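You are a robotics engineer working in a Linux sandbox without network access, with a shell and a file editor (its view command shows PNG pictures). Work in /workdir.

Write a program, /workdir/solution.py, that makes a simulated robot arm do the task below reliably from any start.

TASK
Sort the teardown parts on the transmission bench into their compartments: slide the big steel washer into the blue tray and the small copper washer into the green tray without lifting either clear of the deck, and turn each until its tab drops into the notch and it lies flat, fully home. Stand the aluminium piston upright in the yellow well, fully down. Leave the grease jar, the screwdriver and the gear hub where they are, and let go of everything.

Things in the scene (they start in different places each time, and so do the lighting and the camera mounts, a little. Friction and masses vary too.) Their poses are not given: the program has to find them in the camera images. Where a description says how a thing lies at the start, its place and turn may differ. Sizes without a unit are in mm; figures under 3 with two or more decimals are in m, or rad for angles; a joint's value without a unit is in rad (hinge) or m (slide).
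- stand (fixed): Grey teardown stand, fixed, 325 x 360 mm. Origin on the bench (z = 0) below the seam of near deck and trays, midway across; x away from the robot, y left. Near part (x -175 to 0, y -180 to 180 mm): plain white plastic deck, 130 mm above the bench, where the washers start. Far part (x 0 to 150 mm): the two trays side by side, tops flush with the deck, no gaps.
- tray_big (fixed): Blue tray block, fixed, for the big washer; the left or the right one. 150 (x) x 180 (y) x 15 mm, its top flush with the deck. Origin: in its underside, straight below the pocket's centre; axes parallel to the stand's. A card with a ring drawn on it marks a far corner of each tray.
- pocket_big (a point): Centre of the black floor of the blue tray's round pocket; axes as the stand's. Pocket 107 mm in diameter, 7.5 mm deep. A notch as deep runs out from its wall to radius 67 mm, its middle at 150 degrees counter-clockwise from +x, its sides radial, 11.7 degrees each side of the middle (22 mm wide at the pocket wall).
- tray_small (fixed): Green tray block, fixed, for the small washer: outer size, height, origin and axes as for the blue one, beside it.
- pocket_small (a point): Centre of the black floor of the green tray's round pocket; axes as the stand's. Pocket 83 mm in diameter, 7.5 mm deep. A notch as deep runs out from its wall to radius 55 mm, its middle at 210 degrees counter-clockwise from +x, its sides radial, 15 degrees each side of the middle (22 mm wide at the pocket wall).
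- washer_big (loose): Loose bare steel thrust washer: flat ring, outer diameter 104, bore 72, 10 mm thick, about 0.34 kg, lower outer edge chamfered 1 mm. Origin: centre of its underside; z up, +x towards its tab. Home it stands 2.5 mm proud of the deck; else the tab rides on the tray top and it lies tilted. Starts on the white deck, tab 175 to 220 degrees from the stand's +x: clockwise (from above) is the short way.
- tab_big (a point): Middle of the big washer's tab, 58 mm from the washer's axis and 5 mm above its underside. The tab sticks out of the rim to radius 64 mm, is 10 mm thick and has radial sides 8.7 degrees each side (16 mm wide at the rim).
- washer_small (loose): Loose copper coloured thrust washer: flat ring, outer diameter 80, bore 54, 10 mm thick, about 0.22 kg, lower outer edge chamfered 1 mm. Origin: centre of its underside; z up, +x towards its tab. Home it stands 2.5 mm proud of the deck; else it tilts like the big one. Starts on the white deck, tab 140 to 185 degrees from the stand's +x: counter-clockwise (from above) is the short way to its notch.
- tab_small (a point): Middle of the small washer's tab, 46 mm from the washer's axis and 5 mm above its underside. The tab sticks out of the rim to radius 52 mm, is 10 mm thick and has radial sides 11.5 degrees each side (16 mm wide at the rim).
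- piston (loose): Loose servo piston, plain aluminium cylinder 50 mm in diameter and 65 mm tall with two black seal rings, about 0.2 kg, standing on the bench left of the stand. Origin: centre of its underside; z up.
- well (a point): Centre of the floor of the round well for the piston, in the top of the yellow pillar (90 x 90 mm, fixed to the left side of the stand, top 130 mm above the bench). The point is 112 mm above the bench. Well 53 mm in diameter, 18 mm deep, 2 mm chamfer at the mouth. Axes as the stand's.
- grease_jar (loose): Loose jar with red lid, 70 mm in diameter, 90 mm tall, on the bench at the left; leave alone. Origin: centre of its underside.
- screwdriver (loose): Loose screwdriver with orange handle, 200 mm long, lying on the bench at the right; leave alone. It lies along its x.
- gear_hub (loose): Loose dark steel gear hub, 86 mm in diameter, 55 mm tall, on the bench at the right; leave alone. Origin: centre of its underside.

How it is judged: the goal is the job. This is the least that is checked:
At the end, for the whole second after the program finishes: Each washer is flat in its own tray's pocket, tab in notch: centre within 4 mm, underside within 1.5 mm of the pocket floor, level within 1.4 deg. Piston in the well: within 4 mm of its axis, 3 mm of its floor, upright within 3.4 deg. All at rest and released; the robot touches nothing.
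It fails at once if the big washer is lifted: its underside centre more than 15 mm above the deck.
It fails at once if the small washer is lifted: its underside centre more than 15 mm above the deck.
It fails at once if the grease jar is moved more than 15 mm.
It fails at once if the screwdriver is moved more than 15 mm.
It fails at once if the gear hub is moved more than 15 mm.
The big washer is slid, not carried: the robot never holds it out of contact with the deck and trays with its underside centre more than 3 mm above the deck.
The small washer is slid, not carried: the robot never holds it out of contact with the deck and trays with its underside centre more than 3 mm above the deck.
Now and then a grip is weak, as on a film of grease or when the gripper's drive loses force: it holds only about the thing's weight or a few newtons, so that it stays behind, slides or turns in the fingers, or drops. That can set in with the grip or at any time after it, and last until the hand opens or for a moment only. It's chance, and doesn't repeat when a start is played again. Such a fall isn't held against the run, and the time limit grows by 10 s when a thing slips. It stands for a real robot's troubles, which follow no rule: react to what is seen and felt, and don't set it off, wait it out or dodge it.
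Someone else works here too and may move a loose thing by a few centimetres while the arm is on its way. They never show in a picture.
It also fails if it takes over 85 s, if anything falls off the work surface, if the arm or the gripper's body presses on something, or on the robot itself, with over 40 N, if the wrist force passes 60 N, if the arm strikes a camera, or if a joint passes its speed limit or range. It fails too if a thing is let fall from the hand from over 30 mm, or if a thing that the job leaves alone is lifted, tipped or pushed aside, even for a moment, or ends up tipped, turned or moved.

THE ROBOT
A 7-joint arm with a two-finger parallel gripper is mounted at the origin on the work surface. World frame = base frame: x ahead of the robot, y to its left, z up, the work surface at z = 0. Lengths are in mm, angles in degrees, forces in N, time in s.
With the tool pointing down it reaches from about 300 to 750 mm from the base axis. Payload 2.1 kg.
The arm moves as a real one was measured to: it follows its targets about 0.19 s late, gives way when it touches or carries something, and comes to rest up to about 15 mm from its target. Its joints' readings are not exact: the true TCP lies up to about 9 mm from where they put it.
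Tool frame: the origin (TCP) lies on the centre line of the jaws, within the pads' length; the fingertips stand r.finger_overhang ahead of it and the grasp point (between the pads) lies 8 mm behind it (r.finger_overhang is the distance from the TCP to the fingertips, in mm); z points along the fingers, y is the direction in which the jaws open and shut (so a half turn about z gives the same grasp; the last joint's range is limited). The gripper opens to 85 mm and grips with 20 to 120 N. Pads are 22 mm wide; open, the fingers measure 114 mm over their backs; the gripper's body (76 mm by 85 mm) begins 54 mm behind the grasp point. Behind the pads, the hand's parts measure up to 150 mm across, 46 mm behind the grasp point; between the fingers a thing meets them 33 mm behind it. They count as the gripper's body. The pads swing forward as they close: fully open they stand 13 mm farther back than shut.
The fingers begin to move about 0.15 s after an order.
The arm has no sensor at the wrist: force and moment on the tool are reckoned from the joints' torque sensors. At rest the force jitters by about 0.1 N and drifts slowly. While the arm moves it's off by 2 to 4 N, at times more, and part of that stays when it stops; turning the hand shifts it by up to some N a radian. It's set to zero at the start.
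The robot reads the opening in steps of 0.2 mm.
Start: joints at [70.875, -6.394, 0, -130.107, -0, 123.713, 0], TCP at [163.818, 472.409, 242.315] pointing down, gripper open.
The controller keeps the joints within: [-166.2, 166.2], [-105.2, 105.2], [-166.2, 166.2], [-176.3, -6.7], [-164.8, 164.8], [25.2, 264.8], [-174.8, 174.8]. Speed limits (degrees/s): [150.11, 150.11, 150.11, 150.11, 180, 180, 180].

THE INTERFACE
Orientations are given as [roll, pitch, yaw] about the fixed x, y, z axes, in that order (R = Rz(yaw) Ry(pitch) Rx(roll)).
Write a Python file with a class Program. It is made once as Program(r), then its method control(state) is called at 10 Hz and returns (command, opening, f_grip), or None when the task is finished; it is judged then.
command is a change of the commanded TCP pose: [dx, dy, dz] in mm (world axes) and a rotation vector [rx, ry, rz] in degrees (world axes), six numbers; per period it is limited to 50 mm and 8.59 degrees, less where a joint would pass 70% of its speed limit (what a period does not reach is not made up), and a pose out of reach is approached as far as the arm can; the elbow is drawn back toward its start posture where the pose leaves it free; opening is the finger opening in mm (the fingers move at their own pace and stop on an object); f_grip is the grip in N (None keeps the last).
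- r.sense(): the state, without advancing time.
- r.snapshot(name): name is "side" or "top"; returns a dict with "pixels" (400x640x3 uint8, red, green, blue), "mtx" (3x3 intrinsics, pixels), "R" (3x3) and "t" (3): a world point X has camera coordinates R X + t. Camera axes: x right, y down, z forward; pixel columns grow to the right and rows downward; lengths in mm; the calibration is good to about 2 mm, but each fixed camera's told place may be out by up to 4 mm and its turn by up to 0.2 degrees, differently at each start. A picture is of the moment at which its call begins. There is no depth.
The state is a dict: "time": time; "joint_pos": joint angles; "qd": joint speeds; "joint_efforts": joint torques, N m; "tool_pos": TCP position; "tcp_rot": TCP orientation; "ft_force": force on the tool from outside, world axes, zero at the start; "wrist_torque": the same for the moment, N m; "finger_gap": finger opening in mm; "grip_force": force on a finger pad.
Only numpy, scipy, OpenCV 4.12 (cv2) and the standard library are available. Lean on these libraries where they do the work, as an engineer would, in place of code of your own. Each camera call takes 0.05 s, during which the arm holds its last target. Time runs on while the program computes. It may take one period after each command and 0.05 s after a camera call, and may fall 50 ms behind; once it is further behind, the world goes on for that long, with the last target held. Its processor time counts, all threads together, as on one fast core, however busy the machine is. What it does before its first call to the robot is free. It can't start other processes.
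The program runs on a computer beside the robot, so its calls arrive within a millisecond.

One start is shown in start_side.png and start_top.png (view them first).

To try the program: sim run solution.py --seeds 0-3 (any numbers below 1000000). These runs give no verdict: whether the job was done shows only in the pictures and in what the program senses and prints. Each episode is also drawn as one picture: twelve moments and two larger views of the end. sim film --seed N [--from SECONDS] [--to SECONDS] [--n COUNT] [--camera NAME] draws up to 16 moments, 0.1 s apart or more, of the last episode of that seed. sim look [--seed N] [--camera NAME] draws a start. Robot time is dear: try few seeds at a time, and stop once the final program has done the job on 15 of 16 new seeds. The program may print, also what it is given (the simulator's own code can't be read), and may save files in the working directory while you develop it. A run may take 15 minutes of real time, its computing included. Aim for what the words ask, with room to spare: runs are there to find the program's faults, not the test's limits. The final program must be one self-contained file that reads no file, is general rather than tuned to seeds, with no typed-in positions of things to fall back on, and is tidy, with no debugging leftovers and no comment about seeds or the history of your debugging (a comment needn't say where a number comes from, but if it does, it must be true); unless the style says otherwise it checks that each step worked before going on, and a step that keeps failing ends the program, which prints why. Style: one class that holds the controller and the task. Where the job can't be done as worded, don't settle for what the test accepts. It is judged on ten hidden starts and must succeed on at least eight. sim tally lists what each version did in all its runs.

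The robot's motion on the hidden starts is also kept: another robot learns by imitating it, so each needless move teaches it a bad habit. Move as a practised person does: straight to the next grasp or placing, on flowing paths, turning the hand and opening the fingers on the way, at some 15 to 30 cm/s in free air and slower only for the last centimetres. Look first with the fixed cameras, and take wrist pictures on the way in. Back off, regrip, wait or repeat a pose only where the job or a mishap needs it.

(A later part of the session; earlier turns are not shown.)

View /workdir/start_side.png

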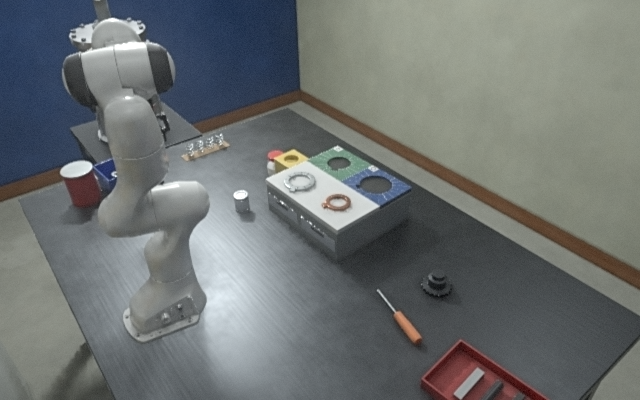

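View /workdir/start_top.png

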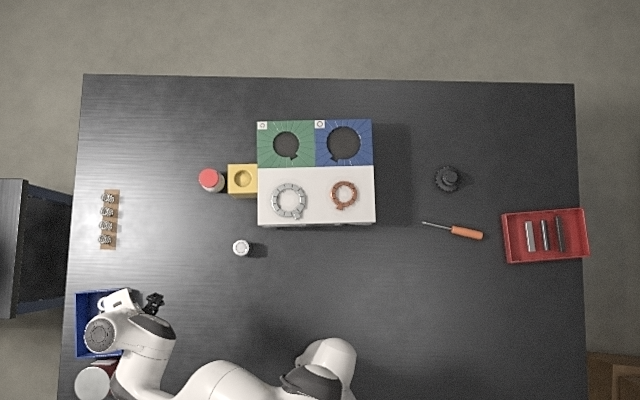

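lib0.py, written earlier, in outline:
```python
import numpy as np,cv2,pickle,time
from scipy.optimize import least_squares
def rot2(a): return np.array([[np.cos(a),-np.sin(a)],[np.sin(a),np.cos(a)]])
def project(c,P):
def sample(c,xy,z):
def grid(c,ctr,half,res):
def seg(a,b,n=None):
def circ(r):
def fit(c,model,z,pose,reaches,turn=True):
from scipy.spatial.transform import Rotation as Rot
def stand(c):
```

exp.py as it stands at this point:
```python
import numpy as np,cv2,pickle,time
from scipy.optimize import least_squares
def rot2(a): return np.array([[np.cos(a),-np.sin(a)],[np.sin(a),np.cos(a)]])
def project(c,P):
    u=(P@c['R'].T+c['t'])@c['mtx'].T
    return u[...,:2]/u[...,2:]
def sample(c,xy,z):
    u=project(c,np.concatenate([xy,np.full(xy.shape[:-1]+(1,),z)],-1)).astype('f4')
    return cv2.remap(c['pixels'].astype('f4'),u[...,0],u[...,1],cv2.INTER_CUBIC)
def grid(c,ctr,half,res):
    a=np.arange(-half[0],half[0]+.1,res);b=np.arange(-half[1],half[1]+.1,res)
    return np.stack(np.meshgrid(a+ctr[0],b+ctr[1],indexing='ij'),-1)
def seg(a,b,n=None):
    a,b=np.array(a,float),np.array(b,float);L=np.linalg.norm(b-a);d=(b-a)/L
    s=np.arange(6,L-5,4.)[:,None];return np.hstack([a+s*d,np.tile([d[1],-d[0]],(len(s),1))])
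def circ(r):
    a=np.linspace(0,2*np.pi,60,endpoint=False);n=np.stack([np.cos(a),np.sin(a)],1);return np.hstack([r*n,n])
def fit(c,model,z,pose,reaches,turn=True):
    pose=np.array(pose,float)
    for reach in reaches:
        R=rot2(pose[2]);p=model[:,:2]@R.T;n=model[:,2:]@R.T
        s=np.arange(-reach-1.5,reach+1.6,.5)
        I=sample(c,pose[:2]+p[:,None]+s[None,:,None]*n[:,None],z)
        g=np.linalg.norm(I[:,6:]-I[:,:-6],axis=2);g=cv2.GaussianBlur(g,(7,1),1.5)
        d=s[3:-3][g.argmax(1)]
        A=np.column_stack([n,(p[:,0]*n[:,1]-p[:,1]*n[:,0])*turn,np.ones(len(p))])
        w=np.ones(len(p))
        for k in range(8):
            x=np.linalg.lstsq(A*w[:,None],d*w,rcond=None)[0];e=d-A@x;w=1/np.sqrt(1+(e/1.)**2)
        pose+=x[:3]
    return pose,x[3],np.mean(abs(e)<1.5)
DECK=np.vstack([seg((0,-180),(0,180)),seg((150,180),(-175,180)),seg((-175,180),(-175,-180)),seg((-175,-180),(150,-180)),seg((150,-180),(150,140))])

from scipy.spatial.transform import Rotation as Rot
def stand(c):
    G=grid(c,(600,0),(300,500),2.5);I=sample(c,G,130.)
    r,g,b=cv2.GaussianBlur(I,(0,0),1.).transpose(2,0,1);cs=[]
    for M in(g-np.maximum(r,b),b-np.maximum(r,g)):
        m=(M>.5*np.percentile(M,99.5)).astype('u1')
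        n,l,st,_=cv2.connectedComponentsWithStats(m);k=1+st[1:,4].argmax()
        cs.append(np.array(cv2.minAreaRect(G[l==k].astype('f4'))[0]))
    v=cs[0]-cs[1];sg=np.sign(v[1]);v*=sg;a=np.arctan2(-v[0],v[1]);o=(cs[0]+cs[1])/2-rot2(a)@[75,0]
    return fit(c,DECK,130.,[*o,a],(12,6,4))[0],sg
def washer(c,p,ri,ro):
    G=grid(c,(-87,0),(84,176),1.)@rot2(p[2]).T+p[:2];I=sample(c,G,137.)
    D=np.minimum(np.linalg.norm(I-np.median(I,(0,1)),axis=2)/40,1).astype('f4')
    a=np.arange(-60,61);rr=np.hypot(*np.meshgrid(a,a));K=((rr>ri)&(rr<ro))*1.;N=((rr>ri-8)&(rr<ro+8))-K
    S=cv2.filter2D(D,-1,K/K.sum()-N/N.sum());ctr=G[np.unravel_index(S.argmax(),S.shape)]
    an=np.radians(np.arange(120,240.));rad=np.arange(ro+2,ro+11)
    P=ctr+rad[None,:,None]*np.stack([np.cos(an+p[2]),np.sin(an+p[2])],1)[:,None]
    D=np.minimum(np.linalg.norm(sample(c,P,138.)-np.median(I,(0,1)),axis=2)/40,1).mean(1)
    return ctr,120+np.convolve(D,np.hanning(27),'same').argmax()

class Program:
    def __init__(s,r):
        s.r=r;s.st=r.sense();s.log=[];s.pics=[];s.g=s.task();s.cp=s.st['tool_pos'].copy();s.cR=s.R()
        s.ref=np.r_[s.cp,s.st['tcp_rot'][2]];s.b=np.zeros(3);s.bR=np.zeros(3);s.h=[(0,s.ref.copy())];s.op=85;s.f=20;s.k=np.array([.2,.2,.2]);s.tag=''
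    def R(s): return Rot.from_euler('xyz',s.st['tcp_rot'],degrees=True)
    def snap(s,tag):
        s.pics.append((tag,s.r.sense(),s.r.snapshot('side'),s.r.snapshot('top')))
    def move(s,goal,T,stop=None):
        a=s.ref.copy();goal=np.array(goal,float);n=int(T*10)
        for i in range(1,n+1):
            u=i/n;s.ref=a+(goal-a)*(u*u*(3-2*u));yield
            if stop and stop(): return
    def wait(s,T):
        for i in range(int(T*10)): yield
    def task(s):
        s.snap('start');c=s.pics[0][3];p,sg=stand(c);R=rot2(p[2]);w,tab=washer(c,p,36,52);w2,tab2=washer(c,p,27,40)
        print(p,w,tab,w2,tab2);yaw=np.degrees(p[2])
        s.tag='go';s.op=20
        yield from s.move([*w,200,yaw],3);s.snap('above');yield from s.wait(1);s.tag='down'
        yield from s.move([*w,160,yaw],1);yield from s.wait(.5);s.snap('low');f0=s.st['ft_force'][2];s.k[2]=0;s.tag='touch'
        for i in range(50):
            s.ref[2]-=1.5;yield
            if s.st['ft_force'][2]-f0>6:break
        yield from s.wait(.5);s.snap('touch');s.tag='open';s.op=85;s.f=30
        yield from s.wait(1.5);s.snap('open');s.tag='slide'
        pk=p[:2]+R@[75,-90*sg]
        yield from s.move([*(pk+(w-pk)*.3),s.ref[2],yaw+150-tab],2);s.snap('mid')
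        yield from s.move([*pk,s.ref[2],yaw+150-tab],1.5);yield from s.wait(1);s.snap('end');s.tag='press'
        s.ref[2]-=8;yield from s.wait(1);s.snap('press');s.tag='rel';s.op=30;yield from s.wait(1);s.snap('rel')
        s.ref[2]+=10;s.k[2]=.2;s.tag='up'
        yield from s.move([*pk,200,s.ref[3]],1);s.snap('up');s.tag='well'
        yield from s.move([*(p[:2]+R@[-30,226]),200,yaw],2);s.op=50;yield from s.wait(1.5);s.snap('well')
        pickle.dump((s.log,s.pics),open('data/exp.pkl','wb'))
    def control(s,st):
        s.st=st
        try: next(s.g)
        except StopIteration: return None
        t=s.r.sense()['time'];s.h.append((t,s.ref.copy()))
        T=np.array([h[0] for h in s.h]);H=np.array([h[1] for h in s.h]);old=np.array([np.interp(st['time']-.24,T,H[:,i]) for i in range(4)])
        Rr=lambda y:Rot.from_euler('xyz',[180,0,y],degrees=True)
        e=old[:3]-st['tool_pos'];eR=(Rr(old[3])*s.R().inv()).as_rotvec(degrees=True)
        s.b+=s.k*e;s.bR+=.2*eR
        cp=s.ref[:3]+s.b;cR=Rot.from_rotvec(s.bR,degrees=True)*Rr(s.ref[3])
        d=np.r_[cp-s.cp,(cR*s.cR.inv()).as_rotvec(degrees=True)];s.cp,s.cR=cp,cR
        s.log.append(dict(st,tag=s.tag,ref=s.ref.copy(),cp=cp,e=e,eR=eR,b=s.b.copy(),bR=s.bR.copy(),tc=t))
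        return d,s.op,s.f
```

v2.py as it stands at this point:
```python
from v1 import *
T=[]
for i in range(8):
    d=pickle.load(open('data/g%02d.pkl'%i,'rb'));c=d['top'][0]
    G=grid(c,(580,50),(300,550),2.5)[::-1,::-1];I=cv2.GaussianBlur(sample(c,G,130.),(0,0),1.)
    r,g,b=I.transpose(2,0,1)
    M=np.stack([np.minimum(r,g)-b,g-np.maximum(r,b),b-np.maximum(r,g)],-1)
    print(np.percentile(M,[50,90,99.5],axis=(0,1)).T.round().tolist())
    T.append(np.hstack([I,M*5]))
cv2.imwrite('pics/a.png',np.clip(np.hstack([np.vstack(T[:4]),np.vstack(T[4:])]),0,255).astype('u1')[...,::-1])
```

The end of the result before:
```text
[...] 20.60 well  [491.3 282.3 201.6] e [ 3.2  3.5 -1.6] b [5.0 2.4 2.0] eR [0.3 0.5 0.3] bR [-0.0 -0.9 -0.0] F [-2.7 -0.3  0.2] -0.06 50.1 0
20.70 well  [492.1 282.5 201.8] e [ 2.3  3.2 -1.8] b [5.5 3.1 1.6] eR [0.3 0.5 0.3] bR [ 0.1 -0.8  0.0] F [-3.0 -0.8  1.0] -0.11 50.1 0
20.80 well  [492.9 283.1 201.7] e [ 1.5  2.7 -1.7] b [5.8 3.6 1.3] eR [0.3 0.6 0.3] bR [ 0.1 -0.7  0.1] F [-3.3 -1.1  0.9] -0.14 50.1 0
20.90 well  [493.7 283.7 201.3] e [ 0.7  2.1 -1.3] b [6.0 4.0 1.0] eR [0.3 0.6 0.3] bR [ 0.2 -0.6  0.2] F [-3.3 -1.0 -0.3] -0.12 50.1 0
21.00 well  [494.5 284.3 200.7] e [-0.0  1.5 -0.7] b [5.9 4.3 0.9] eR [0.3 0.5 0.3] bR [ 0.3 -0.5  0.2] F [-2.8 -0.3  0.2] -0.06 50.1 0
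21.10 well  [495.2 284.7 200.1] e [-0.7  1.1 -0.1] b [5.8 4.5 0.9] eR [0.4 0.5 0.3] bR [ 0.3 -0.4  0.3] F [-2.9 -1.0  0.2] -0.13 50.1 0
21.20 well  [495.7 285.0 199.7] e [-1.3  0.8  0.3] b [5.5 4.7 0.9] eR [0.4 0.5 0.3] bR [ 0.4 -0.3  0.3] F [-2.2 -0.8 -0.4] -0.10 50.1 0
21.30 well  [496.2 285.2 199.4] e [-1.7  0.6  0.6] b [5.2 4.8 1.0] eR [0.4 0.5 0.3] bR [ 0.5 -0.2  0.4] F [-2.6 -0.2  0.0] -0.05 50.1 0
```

```bash
cd /workdir; cat > show.py <<'E'
import pickle,numpy as np,cv2
from lib0 import *
L,P=pickle.load(open('data/exp.pkl','rb'))
T=[]
for tag,st,s,t in P[1:]:
    row=[]
    for c in(s,t):
        u=project(c,st['tool_pos']).astype(int);im=cv2.resize(c['pixels'][u[1]-45:u[1]+35,u[0]-40:u[0]+40],None,fx=4.5,fy=4.5,interpolation=cv2.INTER_CUBIC).copy()
        cv2.putText(im,tag,(5,15),0,.6,(255,255,0),2);row.append(im)
    T.append(np.vstack(row))
cv2.imwrite('pics/a.png',np.vstack([np.hstack(T[:5]),np.hstack(T[5:10])])[...,::-1])
E
python3 show.py
```

View /workdir/pics/a.png

View /workdir/pics/film_9_1.png

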